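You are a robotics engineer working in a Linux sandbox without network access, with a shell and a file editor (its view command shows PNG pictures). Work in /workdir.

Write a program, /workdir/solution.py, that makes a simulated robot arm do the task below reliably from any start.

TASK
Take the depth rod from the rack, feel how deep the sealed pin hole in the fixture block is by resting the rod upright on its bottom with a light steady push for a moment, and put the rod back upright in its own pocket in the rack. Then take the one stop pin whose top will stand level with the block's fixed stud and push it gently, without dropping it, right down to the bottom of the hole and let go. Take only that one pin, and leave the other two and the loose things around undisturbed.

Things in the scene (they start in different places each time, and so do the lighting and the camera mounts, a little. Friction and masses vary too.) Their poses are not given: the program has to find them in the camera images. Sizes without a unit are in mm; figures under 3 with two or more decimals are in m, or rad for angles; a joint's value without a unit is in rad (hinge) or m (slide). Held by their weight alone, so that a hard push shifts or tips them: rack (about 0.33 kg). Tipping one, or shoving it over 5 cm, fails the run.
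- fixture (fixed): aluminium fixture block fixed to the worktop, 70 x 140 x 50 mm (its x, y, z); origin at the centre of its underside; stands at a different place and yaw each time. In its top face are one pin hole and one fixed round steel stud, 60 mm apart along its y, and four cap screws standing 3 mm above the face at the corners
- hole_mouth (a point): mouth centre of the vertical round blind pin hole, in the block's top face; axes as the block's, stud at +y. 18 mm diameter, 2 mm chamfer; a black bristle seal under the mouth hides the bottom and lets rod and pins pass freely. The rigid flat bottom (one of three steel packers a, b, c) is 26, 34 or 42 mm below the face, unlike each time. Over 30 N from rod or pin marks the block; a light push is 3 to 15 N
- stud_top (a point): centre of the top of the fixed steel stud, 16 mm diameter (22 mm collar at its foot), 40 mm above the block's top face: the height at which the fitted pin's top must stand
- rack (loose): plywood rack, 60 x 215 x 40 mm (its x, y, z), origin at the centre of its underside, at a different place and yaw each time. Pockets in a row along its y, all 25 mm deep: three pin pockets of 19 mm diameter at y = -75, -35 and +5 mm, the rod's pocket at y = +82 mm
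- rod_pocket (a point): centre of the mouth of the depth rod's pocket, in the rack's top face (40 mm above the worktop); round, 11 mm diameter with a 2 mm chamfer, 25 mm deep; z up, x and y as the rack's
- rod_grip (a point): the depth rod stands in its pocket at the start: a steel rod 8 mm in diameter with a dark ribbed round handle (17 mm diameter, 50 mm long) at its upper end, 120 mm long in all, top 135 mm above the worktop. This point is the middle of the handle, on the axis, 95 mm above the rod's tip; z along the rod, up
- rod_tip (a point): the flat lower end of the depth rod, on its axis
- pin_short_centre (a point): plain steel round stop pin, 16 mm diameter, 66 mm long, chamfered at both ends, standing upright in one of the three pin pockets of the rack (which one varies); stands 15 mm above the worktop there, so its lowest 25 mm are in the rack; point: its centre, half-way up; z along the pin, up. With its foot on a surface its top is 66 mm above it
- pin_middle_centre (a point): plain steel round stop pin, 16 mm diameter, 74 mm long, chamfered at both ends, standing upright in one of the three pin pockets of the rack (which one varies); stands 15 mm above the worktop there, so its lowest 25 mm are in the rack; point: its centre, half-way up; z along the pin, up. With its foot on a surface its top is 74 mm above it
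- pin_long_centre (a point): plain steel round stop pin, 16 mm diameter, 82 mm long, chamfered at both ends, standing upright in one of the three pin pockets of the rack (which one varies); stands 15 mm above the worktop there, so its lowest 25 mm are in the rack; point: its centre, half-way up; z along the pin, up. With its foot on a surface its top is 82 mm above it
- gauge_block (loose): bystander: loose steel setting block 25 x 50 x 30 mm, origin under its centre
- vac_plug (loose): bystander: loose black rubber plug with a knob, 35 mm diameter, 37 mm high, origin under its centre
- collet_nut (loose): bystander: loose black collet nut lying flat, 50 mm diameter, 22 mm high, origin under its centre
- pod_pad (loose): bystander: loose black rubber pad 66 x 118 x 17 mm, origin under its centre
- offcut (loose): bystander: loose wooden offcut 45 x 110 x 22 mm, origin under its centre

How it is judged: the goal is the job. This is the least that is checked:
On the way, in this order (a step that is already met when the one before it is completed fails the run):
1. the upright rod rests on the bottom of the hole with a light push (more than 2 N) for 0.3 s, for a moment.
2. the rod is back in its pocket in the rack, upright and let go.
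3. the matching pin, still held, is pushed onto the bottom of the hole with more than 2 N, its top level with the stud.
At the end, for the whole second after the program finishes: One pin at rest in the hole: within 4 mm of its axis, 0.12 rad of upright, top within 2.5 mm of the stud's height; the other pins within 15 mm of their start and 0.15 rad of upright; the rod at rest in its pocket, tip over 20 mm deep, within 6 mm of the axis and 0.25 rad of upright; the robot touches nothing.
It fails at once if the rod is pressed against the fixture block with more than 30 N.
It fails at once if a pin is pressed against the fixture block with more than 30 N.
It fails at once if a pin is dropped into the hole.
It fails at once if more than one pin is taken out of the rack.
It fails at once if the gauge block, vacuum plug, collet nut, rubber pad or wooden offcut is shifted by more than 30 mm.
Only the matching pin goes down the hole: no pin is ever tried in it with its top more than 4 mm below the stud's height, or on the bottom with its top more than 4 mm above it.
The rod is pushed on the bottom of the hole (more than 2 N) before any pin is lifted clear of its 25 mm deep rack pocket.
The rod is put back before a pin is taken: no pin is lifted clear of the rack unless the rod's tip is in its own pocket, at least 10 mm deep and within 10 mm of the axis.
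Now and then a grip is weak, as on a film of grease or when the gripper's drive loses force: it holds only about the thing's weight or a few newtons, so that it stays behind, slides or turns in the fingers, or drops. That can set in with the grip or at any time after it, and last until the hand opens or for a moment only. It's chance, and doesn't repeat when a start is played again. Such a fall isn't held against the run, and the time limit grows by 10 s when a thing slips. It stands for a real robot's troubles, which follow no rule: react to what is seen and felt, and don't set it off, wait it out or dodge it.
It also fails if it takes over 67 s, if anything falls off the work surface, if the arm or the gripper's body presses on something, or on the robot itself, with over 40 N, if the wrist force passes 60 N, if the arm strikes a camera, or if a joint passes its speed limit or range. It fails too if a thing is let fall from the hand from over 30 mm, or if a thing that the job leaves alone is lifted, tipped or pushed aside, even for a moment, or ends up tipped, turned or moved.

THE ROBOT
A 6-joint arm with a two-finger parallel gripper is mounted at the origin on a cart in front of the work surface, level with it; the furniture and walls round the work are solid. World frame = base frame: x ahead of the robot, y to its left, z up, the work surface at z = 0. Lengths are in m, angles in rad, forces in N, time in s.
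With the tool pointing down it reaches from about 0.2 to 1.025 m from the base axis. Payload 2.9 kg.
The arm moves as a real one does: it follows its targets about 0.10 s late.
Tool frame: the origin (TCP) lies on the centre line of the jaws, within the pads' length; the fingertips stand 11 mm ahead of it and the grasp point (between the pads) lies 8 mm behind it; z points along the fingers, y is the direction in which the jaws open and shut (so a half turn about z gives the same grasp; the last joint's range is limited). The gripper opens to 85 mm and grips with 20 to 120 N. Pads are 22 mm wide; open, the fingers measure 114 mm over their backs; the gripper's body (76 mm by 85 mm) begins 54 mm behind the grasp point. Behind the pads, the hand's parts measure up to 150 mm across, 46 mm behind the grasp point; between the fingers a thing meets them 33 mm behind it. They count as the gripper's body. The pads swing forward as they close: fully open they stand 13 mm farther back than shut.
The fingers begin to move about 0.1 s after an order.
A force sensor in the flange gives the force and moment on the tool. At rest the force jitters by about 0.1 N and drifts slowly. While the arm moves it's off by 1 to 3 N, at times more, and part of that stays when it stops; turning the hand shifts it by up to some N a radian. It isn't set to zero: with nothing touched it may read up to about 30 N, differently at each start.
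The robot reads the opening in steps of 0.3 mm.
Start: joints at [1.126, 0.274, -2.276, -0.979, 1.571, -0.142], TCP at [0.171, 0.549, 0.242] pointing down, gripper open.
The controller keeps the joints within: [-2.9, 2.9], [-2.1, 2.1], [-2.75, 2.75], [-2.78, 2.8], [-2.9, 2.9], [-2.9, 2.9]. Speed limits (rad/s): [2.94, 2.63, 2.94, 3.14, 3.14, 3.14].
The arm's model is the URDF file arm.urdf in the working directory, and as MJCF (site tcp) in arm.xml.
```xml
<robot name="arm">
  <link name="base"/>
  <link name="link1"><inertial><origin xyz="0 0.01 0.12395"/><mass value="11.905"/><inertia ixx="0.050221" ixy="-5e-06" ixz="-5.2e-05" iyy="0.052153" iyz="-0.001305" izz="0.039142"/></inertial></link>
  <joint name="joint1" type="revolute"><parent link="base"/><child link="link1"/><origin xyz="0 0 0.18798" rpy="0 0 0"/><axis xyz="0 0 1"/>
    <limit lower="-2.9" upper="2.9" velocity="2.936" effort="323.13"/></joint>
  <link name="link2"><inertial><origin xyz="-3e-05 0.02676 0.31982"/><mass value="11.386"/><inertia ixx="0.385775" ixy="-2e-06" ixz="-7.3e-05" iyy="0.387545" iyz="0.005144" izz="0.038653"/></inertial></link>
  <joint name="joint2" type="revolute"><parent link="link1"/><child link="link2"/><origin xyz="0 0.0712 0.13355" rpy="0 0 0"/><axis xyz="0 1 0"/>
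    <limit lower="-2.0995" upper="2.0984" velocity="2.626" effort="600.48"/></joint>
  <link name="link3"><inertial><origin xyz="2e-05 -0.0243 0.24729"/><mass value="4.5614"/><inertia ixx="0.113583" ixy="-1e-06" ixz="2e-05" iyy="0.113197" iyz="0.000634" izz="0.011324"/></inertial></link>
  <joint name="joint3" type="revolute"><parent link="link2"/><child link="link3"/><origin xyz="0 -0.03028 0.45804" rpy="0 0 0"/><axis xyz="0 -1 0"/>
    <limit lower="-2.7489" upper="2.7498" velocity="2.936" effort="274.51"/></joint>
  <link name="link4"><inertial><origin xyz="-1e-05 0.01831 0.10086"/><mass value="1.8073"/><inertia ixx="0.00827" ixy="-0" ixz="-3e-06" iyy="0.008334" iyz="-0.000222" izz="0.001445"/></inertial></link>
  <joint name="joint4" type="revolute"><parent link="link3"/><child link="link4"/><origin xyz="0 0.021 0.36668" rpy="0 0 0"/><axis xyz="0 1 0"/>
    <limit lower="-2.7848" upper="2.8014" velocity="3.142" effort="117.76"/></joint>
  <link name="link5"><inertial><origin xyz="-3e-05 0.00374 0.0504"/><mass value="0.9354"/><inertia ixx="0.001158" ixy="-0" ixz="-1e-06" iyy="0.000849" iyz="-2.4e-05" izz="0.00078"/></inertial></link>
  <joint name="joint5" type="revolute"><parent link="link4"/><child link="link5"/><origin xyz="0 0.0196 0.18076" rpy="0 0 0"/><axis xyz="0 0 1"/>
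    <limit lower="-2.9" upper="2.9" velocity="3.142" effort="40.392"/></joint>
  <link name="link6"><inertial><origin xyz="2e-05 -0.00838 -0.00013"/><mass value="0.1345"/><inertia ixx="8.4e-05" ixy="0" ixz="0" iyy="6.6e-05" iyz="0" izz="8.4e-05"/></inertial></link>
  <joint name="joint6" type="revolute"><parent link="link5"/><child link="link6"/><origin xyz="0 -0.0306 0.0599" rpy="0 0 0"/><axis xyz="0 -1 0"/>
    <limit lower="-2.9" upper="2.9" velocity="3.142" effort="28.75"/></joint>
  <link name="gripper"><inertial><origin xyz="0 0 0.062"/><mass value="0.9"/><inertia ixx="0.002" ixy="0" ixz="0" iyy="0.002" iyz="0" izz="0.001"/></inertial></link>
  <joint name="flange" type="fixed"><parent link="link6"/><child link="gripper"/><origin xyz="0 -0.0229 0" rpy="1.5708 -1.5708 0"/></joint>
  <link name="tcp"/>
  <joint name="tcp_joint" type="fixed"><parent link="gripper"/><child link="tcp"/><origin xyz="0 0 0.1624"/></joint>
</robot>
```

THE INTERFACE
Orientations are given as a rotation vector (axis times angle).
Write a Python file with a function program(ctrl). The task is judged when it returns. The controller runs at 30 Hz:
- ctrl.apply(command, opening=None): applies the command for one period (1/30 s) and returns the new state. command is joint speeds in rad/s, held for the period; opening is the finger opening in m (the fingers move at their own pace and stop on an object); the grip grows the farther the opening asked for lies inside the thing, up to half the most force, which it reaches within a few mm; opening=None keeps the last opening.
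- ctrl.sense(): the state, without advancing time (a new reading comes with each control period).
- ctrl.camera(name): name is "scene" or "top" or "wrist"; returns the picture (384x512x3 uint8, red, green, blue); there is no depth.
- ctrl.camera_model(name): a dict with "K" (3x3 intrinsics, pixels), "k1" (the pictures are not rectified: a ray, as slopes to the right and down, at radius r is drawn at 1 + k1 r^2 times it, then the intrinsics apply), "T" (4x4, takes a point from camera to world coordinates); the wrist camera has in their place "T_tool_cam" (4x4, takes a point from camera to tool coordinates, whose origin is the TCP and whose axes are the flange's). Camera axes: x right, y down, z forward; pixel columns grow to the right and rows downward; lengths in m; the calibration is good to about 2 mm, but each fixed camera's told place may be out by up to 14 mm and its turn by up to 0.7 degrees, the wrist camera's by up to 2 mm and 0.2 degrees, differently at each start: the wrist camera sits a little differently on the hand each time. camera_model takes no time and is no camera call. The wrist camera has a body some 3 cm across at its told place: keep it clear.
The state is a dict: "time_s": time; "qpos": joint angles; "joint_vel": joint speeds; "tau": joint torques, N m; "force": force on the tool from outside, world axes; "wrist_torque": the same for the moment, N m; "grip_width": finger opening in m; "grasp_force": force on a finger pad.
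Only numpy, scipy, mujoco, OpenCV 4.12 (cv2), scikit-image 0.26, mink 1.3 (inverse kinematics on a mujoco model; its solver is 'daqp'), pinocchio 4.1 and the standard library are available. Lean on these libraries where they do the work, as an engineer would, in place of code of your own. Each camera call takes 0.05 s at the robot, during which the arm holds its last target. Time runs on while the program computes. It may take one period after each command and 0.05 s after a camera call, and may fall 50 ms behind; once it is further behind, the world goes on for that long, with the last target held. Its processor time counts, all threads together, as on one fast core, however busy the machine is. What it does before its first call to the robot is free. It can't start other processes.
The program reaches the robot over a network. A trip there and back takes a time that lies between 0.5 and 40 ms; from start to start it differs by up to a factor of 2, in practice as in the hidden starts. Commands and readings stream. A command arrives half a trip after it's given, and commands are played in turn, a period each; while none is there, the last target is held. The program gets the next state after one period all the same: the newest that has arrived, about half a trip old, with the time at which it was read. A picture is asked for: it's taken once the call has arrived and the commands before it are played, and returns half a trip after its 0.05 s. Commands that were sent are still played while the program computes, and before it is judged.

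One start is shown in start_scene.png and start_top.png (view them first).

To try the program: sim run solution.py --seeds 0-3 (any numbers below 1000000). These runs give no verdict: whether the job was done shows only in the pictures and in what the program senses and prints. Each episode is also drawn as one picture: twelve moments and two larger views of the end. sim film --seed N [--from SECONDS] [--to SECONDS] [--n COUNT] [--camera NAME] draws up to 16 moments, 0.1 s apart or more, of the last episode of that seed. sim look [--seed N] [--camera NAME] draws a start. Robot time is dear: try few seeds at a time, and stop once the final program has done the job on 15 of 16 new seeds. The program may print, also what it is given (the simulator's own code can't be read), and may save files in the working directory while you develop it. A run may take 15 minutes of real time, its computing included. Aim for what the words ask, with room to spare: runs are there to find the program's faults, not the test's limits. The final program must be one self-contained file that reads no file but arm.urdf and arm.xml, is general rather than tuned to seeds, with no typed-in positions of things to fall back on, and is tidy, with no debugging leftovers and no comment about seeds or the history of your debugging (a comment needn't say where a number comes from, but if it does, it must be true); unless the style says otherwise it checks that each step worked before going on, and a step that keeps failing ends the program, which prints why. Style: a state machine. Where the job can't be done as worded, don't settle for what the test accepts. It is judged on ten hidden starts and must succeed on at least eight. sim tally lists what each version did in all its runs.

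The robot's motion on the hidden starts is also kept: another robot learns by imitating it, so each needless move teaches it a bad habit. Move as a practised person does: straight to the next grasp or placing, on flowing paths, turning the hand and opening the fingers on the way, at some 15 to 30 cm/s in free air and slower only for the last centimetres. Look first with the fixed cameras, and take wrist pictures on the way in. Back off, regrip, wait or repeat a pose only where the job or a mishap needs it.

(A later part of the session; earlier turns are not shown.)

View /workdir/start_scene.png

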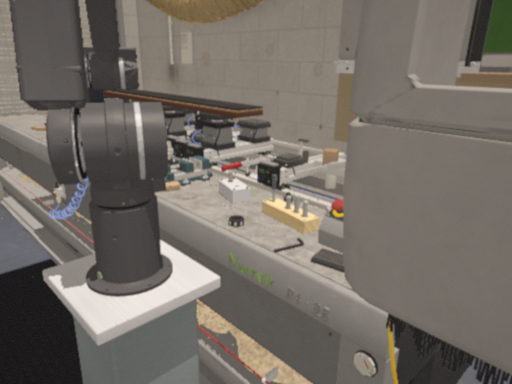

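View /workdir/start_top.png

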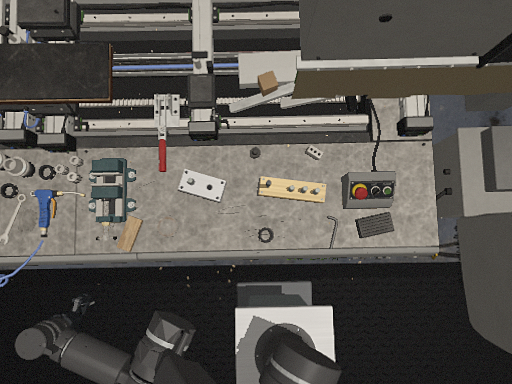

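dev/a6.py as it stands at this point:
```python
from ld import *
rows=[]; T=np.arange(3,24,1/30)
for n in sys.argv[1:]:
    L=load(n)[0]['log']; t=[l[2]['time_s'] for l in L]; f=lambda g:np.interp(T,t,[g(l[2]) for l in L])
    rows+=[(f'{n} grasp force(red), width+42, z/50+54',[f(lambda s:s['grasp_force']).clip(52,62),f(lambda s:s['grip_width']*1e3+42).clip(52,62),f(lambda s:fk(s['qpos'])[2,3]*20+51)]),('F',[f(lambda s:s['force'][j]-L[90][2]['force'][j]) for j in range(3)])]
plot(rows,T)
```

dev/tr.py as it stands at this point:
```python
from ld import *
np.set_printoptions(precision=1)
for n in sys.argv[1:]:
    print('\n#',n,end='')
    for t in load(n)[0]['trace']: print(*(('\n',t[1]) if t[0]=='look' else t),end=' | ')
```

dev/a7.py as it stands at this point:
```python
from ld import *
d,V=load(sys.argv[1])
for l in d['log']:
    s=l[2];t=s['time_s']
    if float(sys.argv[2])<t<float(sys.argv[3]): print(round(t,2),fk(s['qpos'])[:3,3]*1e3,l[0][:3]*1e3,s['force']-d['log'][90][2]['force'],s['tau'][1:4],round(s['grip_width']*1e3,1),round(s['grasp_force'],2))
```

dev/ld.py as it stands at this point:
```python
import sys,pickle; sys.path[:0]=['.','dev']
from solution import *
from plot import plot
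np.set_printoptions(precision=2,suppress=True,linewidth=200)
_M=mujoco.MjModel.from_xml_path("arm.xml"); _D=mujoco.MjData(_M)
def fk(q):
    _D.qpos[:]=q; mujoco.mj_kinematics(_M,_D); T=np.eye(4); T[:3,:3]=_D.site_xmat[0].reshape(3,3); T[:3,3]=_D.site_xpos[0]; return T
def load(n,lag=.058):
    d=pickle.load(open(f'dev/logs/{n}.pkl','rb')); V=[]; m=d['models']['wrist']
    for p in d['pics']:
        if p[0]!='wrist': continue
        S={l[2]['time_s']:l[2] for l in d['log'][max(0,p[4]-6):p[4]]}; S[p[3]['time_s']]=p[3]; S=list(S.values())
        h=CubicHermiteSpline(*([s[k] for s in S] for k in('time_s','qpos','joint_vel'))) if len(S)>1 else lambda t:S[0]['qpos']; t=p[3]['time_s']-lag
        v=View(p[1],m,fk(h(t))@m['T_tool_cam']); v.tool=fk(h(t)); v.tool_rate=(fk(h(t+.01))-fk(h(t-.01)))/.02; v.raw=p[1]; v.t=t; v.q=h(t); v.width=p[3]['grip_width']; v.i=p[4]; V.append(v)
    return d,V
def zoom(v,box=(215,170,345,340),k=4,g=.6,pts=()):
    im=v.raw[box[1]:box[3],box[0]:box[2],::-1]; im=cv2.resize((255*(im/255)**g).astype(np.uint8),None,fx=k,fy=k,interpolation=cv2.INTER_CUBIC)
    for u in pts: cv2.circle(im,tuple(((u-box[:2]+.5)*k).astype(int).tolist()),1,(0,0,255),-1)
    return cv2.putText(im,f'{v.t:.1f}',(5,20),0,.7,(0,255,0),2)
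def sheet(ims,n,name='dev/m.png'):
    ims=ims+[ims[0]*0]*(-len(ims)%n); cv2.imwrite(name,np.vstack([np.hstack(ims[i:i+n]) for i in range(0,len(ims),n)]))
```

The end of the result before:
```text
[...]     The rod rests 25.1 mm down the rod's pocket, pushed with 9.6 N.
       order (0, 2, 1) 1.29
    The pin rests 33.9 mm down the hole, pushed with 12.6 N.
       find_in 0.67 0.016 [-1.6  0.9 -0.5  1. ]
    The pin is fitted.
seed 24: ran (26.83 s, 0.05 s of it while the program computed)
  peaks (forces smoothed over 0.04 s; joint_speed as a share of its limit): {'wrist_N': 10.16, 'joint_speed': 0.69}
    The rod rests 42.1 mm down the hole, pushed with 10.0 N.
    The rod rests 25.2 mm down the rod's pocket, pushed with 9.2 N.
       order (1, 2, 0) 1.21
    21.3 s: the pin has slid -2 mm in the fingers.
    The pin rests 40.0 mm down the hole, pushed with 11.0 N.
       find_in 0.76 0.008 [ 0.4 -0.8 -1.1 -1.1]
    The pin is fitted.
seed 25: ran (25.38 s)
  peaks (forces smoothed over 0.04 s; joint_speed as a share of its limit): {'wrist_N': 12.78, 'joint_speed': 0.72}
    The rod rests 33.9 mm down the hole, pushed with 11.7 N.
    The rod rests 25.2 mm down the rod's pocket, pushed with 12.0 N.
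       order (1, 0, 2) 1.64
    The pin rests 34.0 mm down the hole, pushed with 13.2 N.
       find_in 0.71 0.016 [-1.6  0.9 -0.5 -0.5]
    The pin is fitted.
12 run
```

```bash
cd /workdir; ls dev/logs; python dev/a6.py 21 22 24; python dev/tr.py 19 21 24| tr -s ' ' | sed 's/refine \([a-z]* [A-Za-z]*\) [^|]*/\1/g'; python dev/a7.py 19 4.0 6.5; python - <<'E'
import sys; sys.path.insert(0,'dev')
from ld import *
ims=[]
for n,I in((19,(2,3)),(24,(-3,-2)),(18,(-2,-1)),(21,(4,5,6,7))):
    try: V=load(n)[1]; ims+=[zoom(V[i],k=3) for i in I]
    except Exception as e: print(e)
sheet(ims,5)
E
sim film --seed 19 --from 4.2 --to 6.4 --n 12 --camera wrist
```

View /workdir/dev/p.png

View /workdir/dev/m.png

```text
10.pkl
11.pkl
12.pkl
13.pkl
14.pkl
15.pkl
16.pkl
17.pkl
18.pkl
20.pkl
21.pkl
22.pkl
23.pkl
24.pkl
25.pkl
3.pkl
4.pkl
5.pkl
6.pkl
7.pkl
8.pkl
9.pkl

# 19[Errno 2] No such file or directory: 'dev/logs/19.pkl'
picture: /workdir/pics/part_0_19.png
Traceback (most recent call last):
  File "/workdir/dev/tr.py", line 5, in <module>
    for t in load(n)[0]['trace']: print(*(('\n',t[1]) if t[0]=='look' else t),end=' | ')
             ~~~~^^^
  File "/workdir/dev/ld.py", line 9, in load
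    d=pickle.load(open(f'dev/logs/{n}.pkl','rb')); V=[]; m=d['models']['wrist']
                  ~~~~^^^^^^^^^^^^^^^^^^^^^^^^^^
FileNotFoundError: [Errno 2] No such file or directory: 'dev/logs/19.pkl'
Traceback (most recent call last):
  File "/workdir/dev/a7.py", line 2, in <module>
    d,V=load(sys.argv[1])
        ~~~~^^^^^^^^^^^^^
  File "/workdir/dev/ld.py", line 9, in load
    d=pickle.load(open(f'dev/logs/{n}.pkl','rb')); V=[]; m=d['models']['wrist']
                  ~~~~^^^^^^^^^^^^^^^^^^^^^^^^^^
FileNotFoundError: [Errno 2] No such file or directory: 'dev/logs/19.pkl'
```

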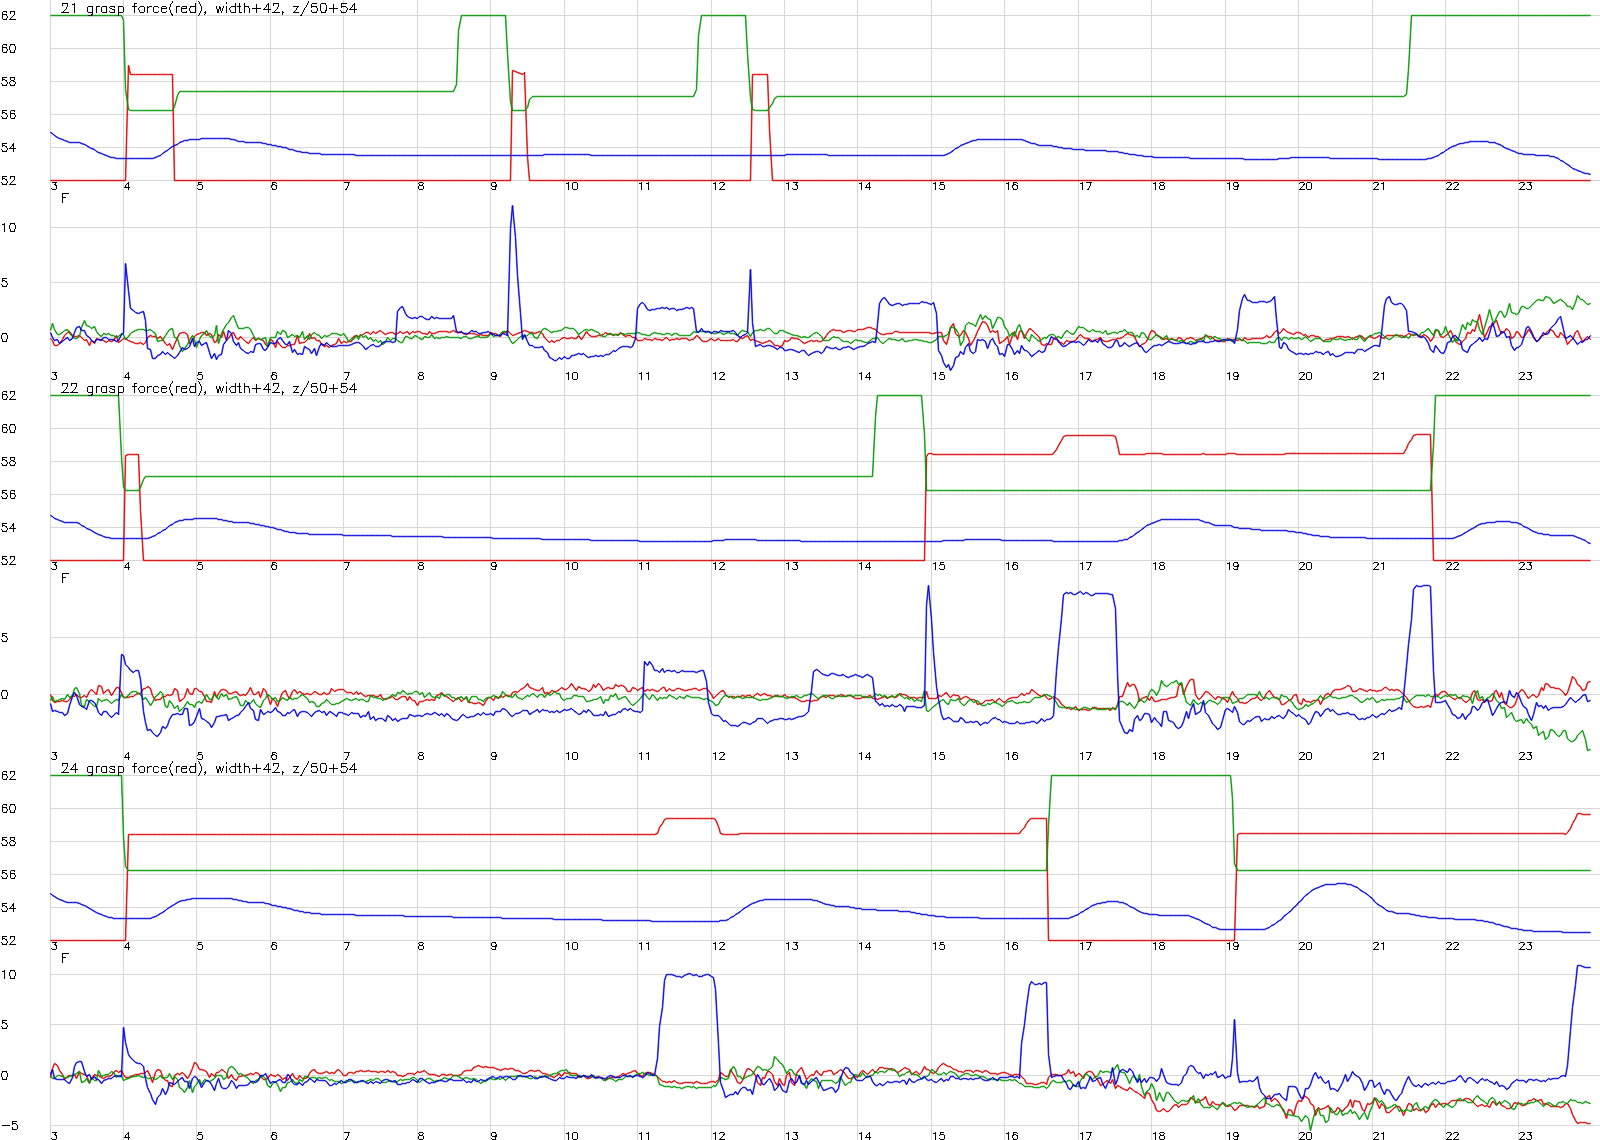

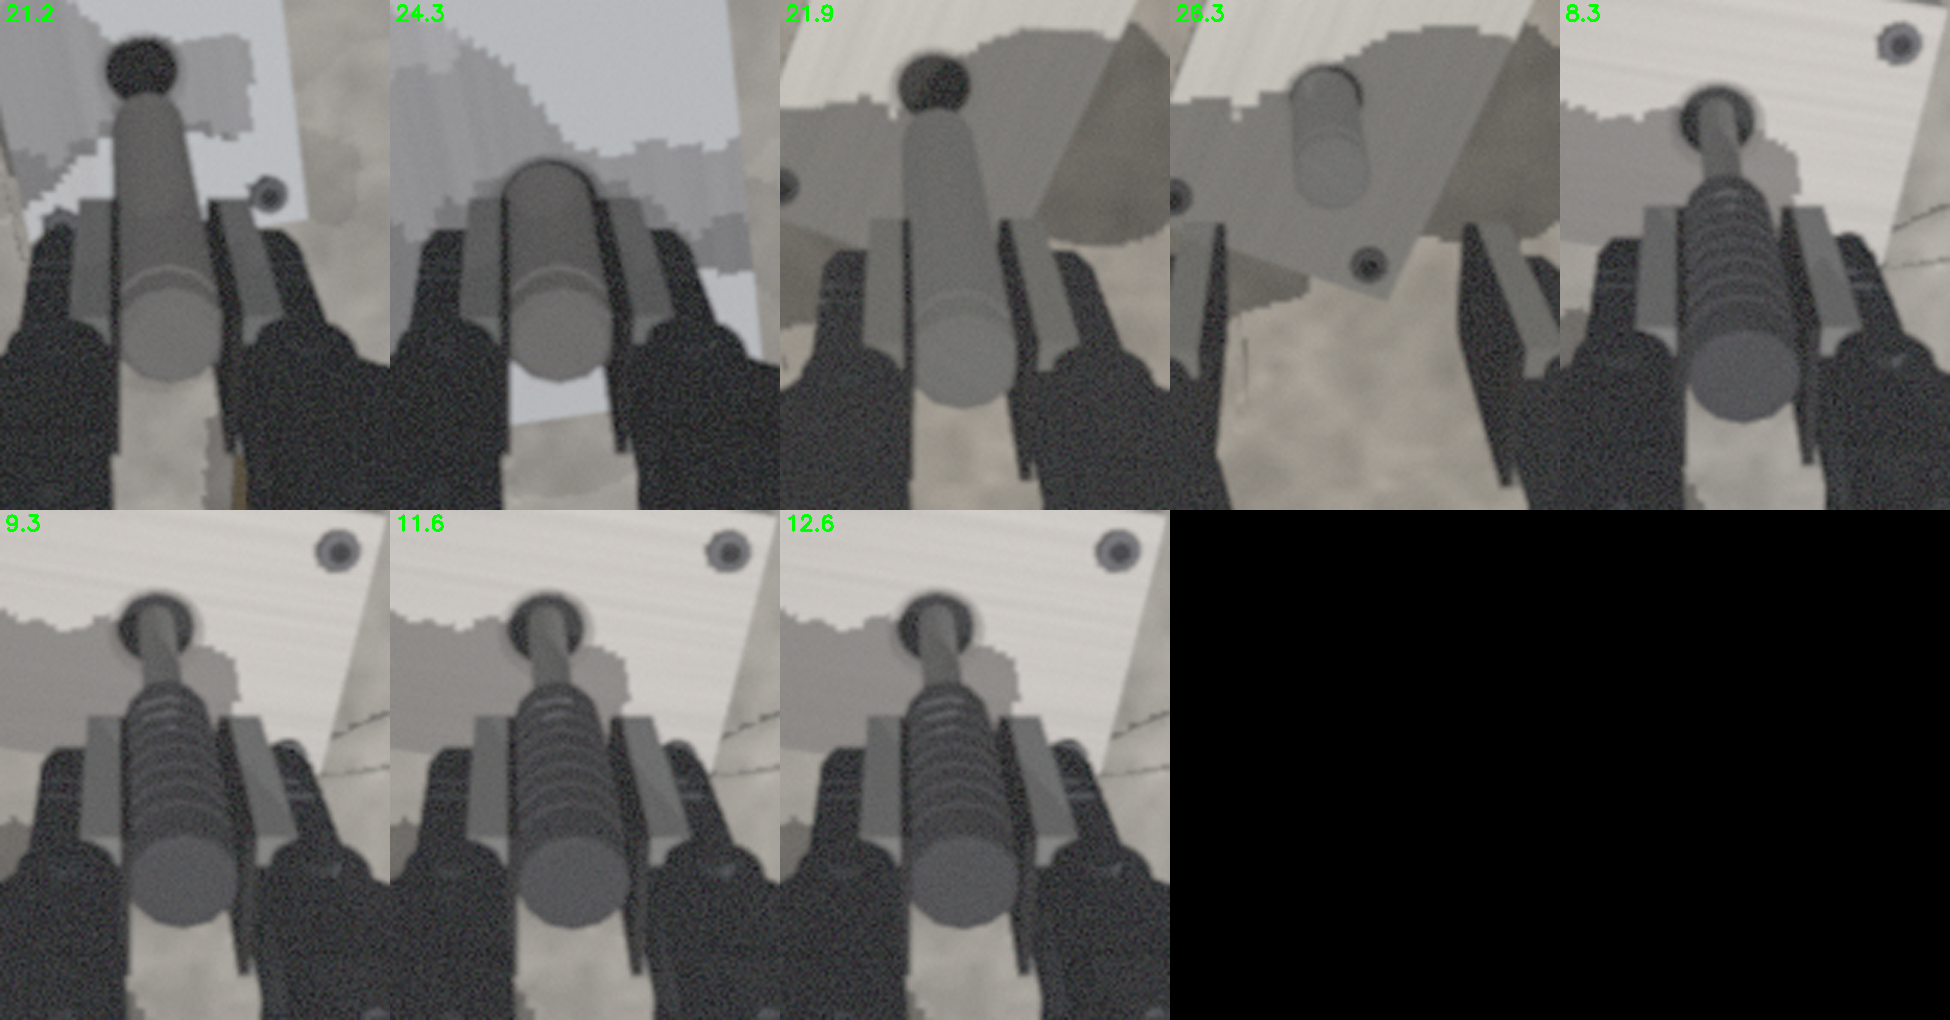

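View /workdir/pics/part_0_19.png

```bash
cd /workdir; python dev/tr.py 24| tr -s ' '; echo; python dev/a7.py 21 4.58 4.85;python dev/a7.py 21 12.7 12.9; python dev/a7.py 22 4.15 4.4; python dev/a7.py 9 5.5 5.8;  python dev/a7.py 7 15 15.35
```

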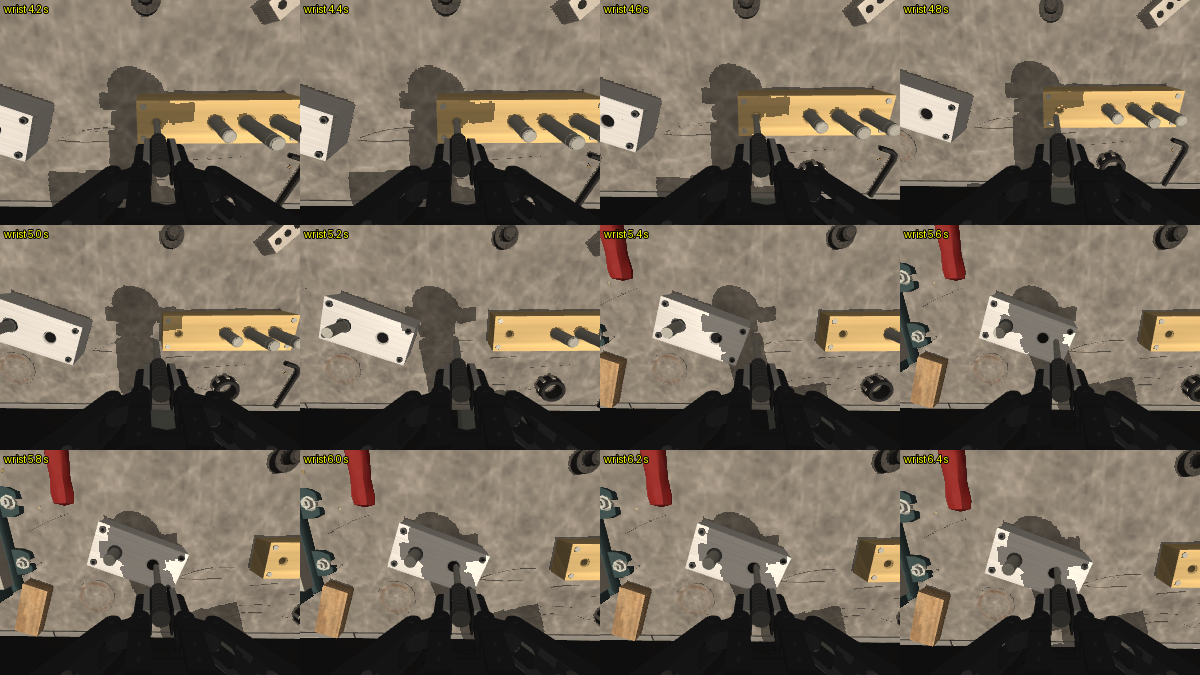

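```text

# 24
 2.56 | pads [ 0. 0.2 -0. 0.1 0.3 0.1] | refine rack True [ -0. 0.3 1.8 1.9 -0.5 -0. 0.8 -0. -0. -0. 495. 270. 0. 529.6 -22.8 -160.9] | refine fixture True [ -0. 0.5 1.3 0.7 -2.5 -1. 0.6 -0. -0. -0. 504.9 255. 10.4 529.2 -22.5 -160.4] | 
 3.17 | refine rack True [ -0.5 0.5 1. 1.2 -2.3 -1. 10.3 -0. 0. 0.4 507.2 252.1 4.3 530.3 -26.2 -171.1] | 
 4.12 | peg rod 0.0 [ 0.2 0. -20.8] [-0.6 0. 99.2] | 
 5.67 | refine fixture True [ -0.3 0.6 0.7 1.5 -2.6 -0.7 13.2 -0. -0.1 0.2 508.2 252.2 1.1 530.6 -26.2 -171.5] | peg rod 0.0 [ 0.3 0. -20.8] [-0. 0. 99.2] | 
 11.93 | peg rod 0.0 [ 0.5 0. -20.8] [-0.6 0. 99.2] | 
 13.61 | refine rack True [ -0.3 0.6 0.6 1.7 -2.5 -0.5 13. -0. 0. 0.3 508.2 252.2 1. 530.6 -26.4 -171.1] | peg rod 0.0 [ 0.4 0. -20.8] [-0.2 0. 99.2] | 
 18.29 | refine rack True [ -0.9 0.7 0.7 1.4 -2.7 0.5 12.4 0. 0. -0. 507.6 252.2 0. 529.5 -26.4 -168.1] | 
 19.27 | peg pin 0.0 [ 1.9 0. -16.4] [ 1.4 0. 65.6] | 
 21.29 | refine fixture True [ -1.3 0.6 0.7 0.7 -2. -0.6 12.6 0.1 0.1 0.6 506.9 252.1 0.9 529.4 -26.9 -166.6] | peg pin -0.002 [ 2.4 0. -18.4] [ 0.5 0. 63.6] | 
 24.34 | peg pin 0.0 [ 2.5 0. -18.4] [ 0.3 0. 63.6] | 
 25.35 | refine fixture True [ -1.2 0.6 0.6 0.7 -1.6 -1. 12.7 0.1 0.1 0.1 506.9 251.9 1.2 529.4 -26.9 -166. ] | 
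4.59 [547.33  79.82 138.71] [547.53  81.39 158.61] [-0.91  0.38 -1.29] [-128.89   33.18    2.08] 14.2 58.41
4.62 [547.42  79.82 143.83] [547.41  83.   163.33] [-0.4   0.58 -1.54] [-110.48   32.22    1.56] 14.2 58.41
4.66 [547.46  80.1  148.85] [547.24  85.32 167.3 ] [-1.17  1.16 -1.71] [-91.63  31.34   1.  ] 14.2 58.39
4.69 [547.41  80.95 153.64] [547.02  88.44 170.42] [-0.87 -0.07 -1.99] [-73.55  30.63   0.43] 14.2 58.38
4.72 [547.27  82.45 158.02] [546.73  92.41 172.68] [-0.09  0.05 -1.71] [-57.79  30.13  -0.1 ] 15.1 26.11
4.76 [547.06  84.61 161.88] [546.37  97.25 174.13] [ 0.28 -0.56 -1.51] [-45.75  29.94  -0.54] 15.3 19.46
4.79 [546.8   87.44 165.15] [545.96 102.94 174.91] [ 0.44 -1.41 -0.83] [-39.47  29.91  -0.79] 15.3 17.99
4.83 [546.49  90.96 167.77] [545.49 109.44 175.2 ] [ 0.41 -1.12 -1.18] [-40.29  31.26  -0.63] 15.3 17.55
12.72 [536.22 244.23 123.75] [535.42 244.45 123.15] [-0.62  0.57 -0.95] [-102.55   -5.32    0.97] 14.2 58.41
12.75 [536.21 244.23 123.76] [535.42 244.45 123.4 ] [-0.41  0.63 -0.81] [-104.31   -5.31    1.18] 14.2 58.41
12.78 [536.17 244.21 123.73] [535.42 244.45 123.81] [-0.28  0.93 -0.6 ] [-109.19   -5.13    0.34] 14.2 58.41
12.82 [536.05 244.18 123.67] [535.42 244.45 124.38] [-0.35  0.66 -0.81] [-114.45   -4.53   -0.26] 14.5 51.66
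12.85 [535.98 244.16 123.78] [535.42 244.45 125.03] [-0.61  0.47 -0.78] [-117.4    -2.99   -0.13] 14.8 37.16
12.88 [535.97 244.15 124.09] [535.42 244.45 125.68] [-0.93  0.21 -1.  ] [-116.87   -0.17    0.09] 15.1 34.08
4.16 [510.95  79.49 114.29] [510.49  79.86 114.49] [-0.05  0.3   2.16] [  4.16 -12.98 -10.26] 14.2 58.39
4.19 [510.96  79.44 114.28] [510.49  79.86 115.28] [0.15 0.11 2.06] [-22.21 -13.22  -8.79] 14.2 58.39
4.22 [510.96  79.43 114.29] [510.49  79.86 116.74] [-0.03  0.12  2.17] [-75.84 -12.58  -4.08] 14.2 58.4
4.26 [510.96  79.42 114.31] [510.49  79.86 119.01] [ 0.59 -0.46 -1.22] [-139.33   -9.98    2.12] 14.8 44.79
4.29 [510.75  79.41 114.49] [510.49  79.86 122.15] [ 0.48 -0.15 -2.13] [-181.51   -3.71    2.87] 15.1 33.33
4.33 [510.34  79.42 115.16] [510.49  79.86 126.13] [ 0.75 -0.38 -3.25] [-204.01    6.81    1.78] 15.1 31.33
4.36 [510.05  79.42 116.85] [510.49  79.86 130.85] [ 0.73 -0.93 -2.94] [-210.21   16.85    1.46] 15.1 30.8
4.39 [509.97  79.41 119.68] [510.49  79.86 136.17] [ 0.08 -0.86 -3.24] [-198.79   24.46    2.03] 15.1 30.62
5.51 [556.15 209.89 174.91] [557.47 216.63 166.47] [0.08 0.62 0.44] [ 38.63  18.99 -10.87] 14.2 58.42
5.54 [556.27 212.28 172.56] [557.53 216.9  164.2 ] [ 0.71  0.59 -0.46] [ 28.23  19.85 -16.77] 14.2 58.42
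5.58 [556.58 214.05 170.28] [557.54 216.96 162.53] [ 0.71  1.35 -0.12] [  9.51  18.82 -15.94] 15.3 19.12
5.61 [556.86 215.25 168.09] [557.54 216.96 161.54] [-0.02  1.05 -0.58] [-11.89  16.26 -13.75] 15.6 10.22
5.73 [558.1  216.95 163.24] [557.54 216.96 161.13] [ 1.05 -0.23 -1.03] [-44.07   1.82 -12.12] 14.2 59.79
5.77 [558.25 216.99 163.  ] [557.54 216.96 160.91] [ 1.24  0.27 -0.78] [-35.6    0.35 -12.67] 14.2 59.8
15.03 [516.22 -43.    64.87] [515.55 -43.04  64.94] [-1.1   4.2   4.21] [-29.71  16.5   -6.99] 14.2 58.89
15.07 [516.22 -43.    64.86] [515.55 -43.04  65.18] [-0.93  4.34  3.79] [-31.41  16.35  -6.41] 14.2 58.9
15.1 [516.2  -43.    64.84] [515.55 -43.04  65.82] [-0.93  4.15  0.26] [-52.44  15.05  -4.79] 14.5 47.2
15.13 [516.19 -43.    64.83] [515.55 -43.04  67.03] [-0.74  4.25 -1.41] [-99.8   10.31  -0.08] 15.3 14.16
15.17 [516.11 -42.98  64.78] [515.55 -43.04  68.94] [-0.32  4.44 -0.58] [-148.91    0.35    2.47] 15.9 4.58
15.2 [515.85 -42.92  64.86] [515.55 -43.04  71.66] [-0.61  4.25 -1.93] [-178.08   -9.23    1.34] 15.9 3.22
15.23 [515.81 -42.91  65.69] [515.55 -43.04  75.24] [-1.22  4.48 -2.54] [-193.87  -17.17    0.55] 15.9 2.63
15.27 [516.06 -42.97  67.57] [515.55 -43.04  79.68] [-0.48  4.43 -3.34] [-201.3   -19.78    1.04] 14.5 33.78
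15.3 [516.34 -43.04  70.39] [515.55 -43.04  84.95] [-0.17  4.31 -2.26] [-201.05  -18.08    1.75] 14.0 59.96
15.33 [516.55 -43.09  73.96] [515.55 -43.04  90.95] [-1.    4.48 -2.58] [-196.01  -14.29    2.58] 14.0 59.96
```

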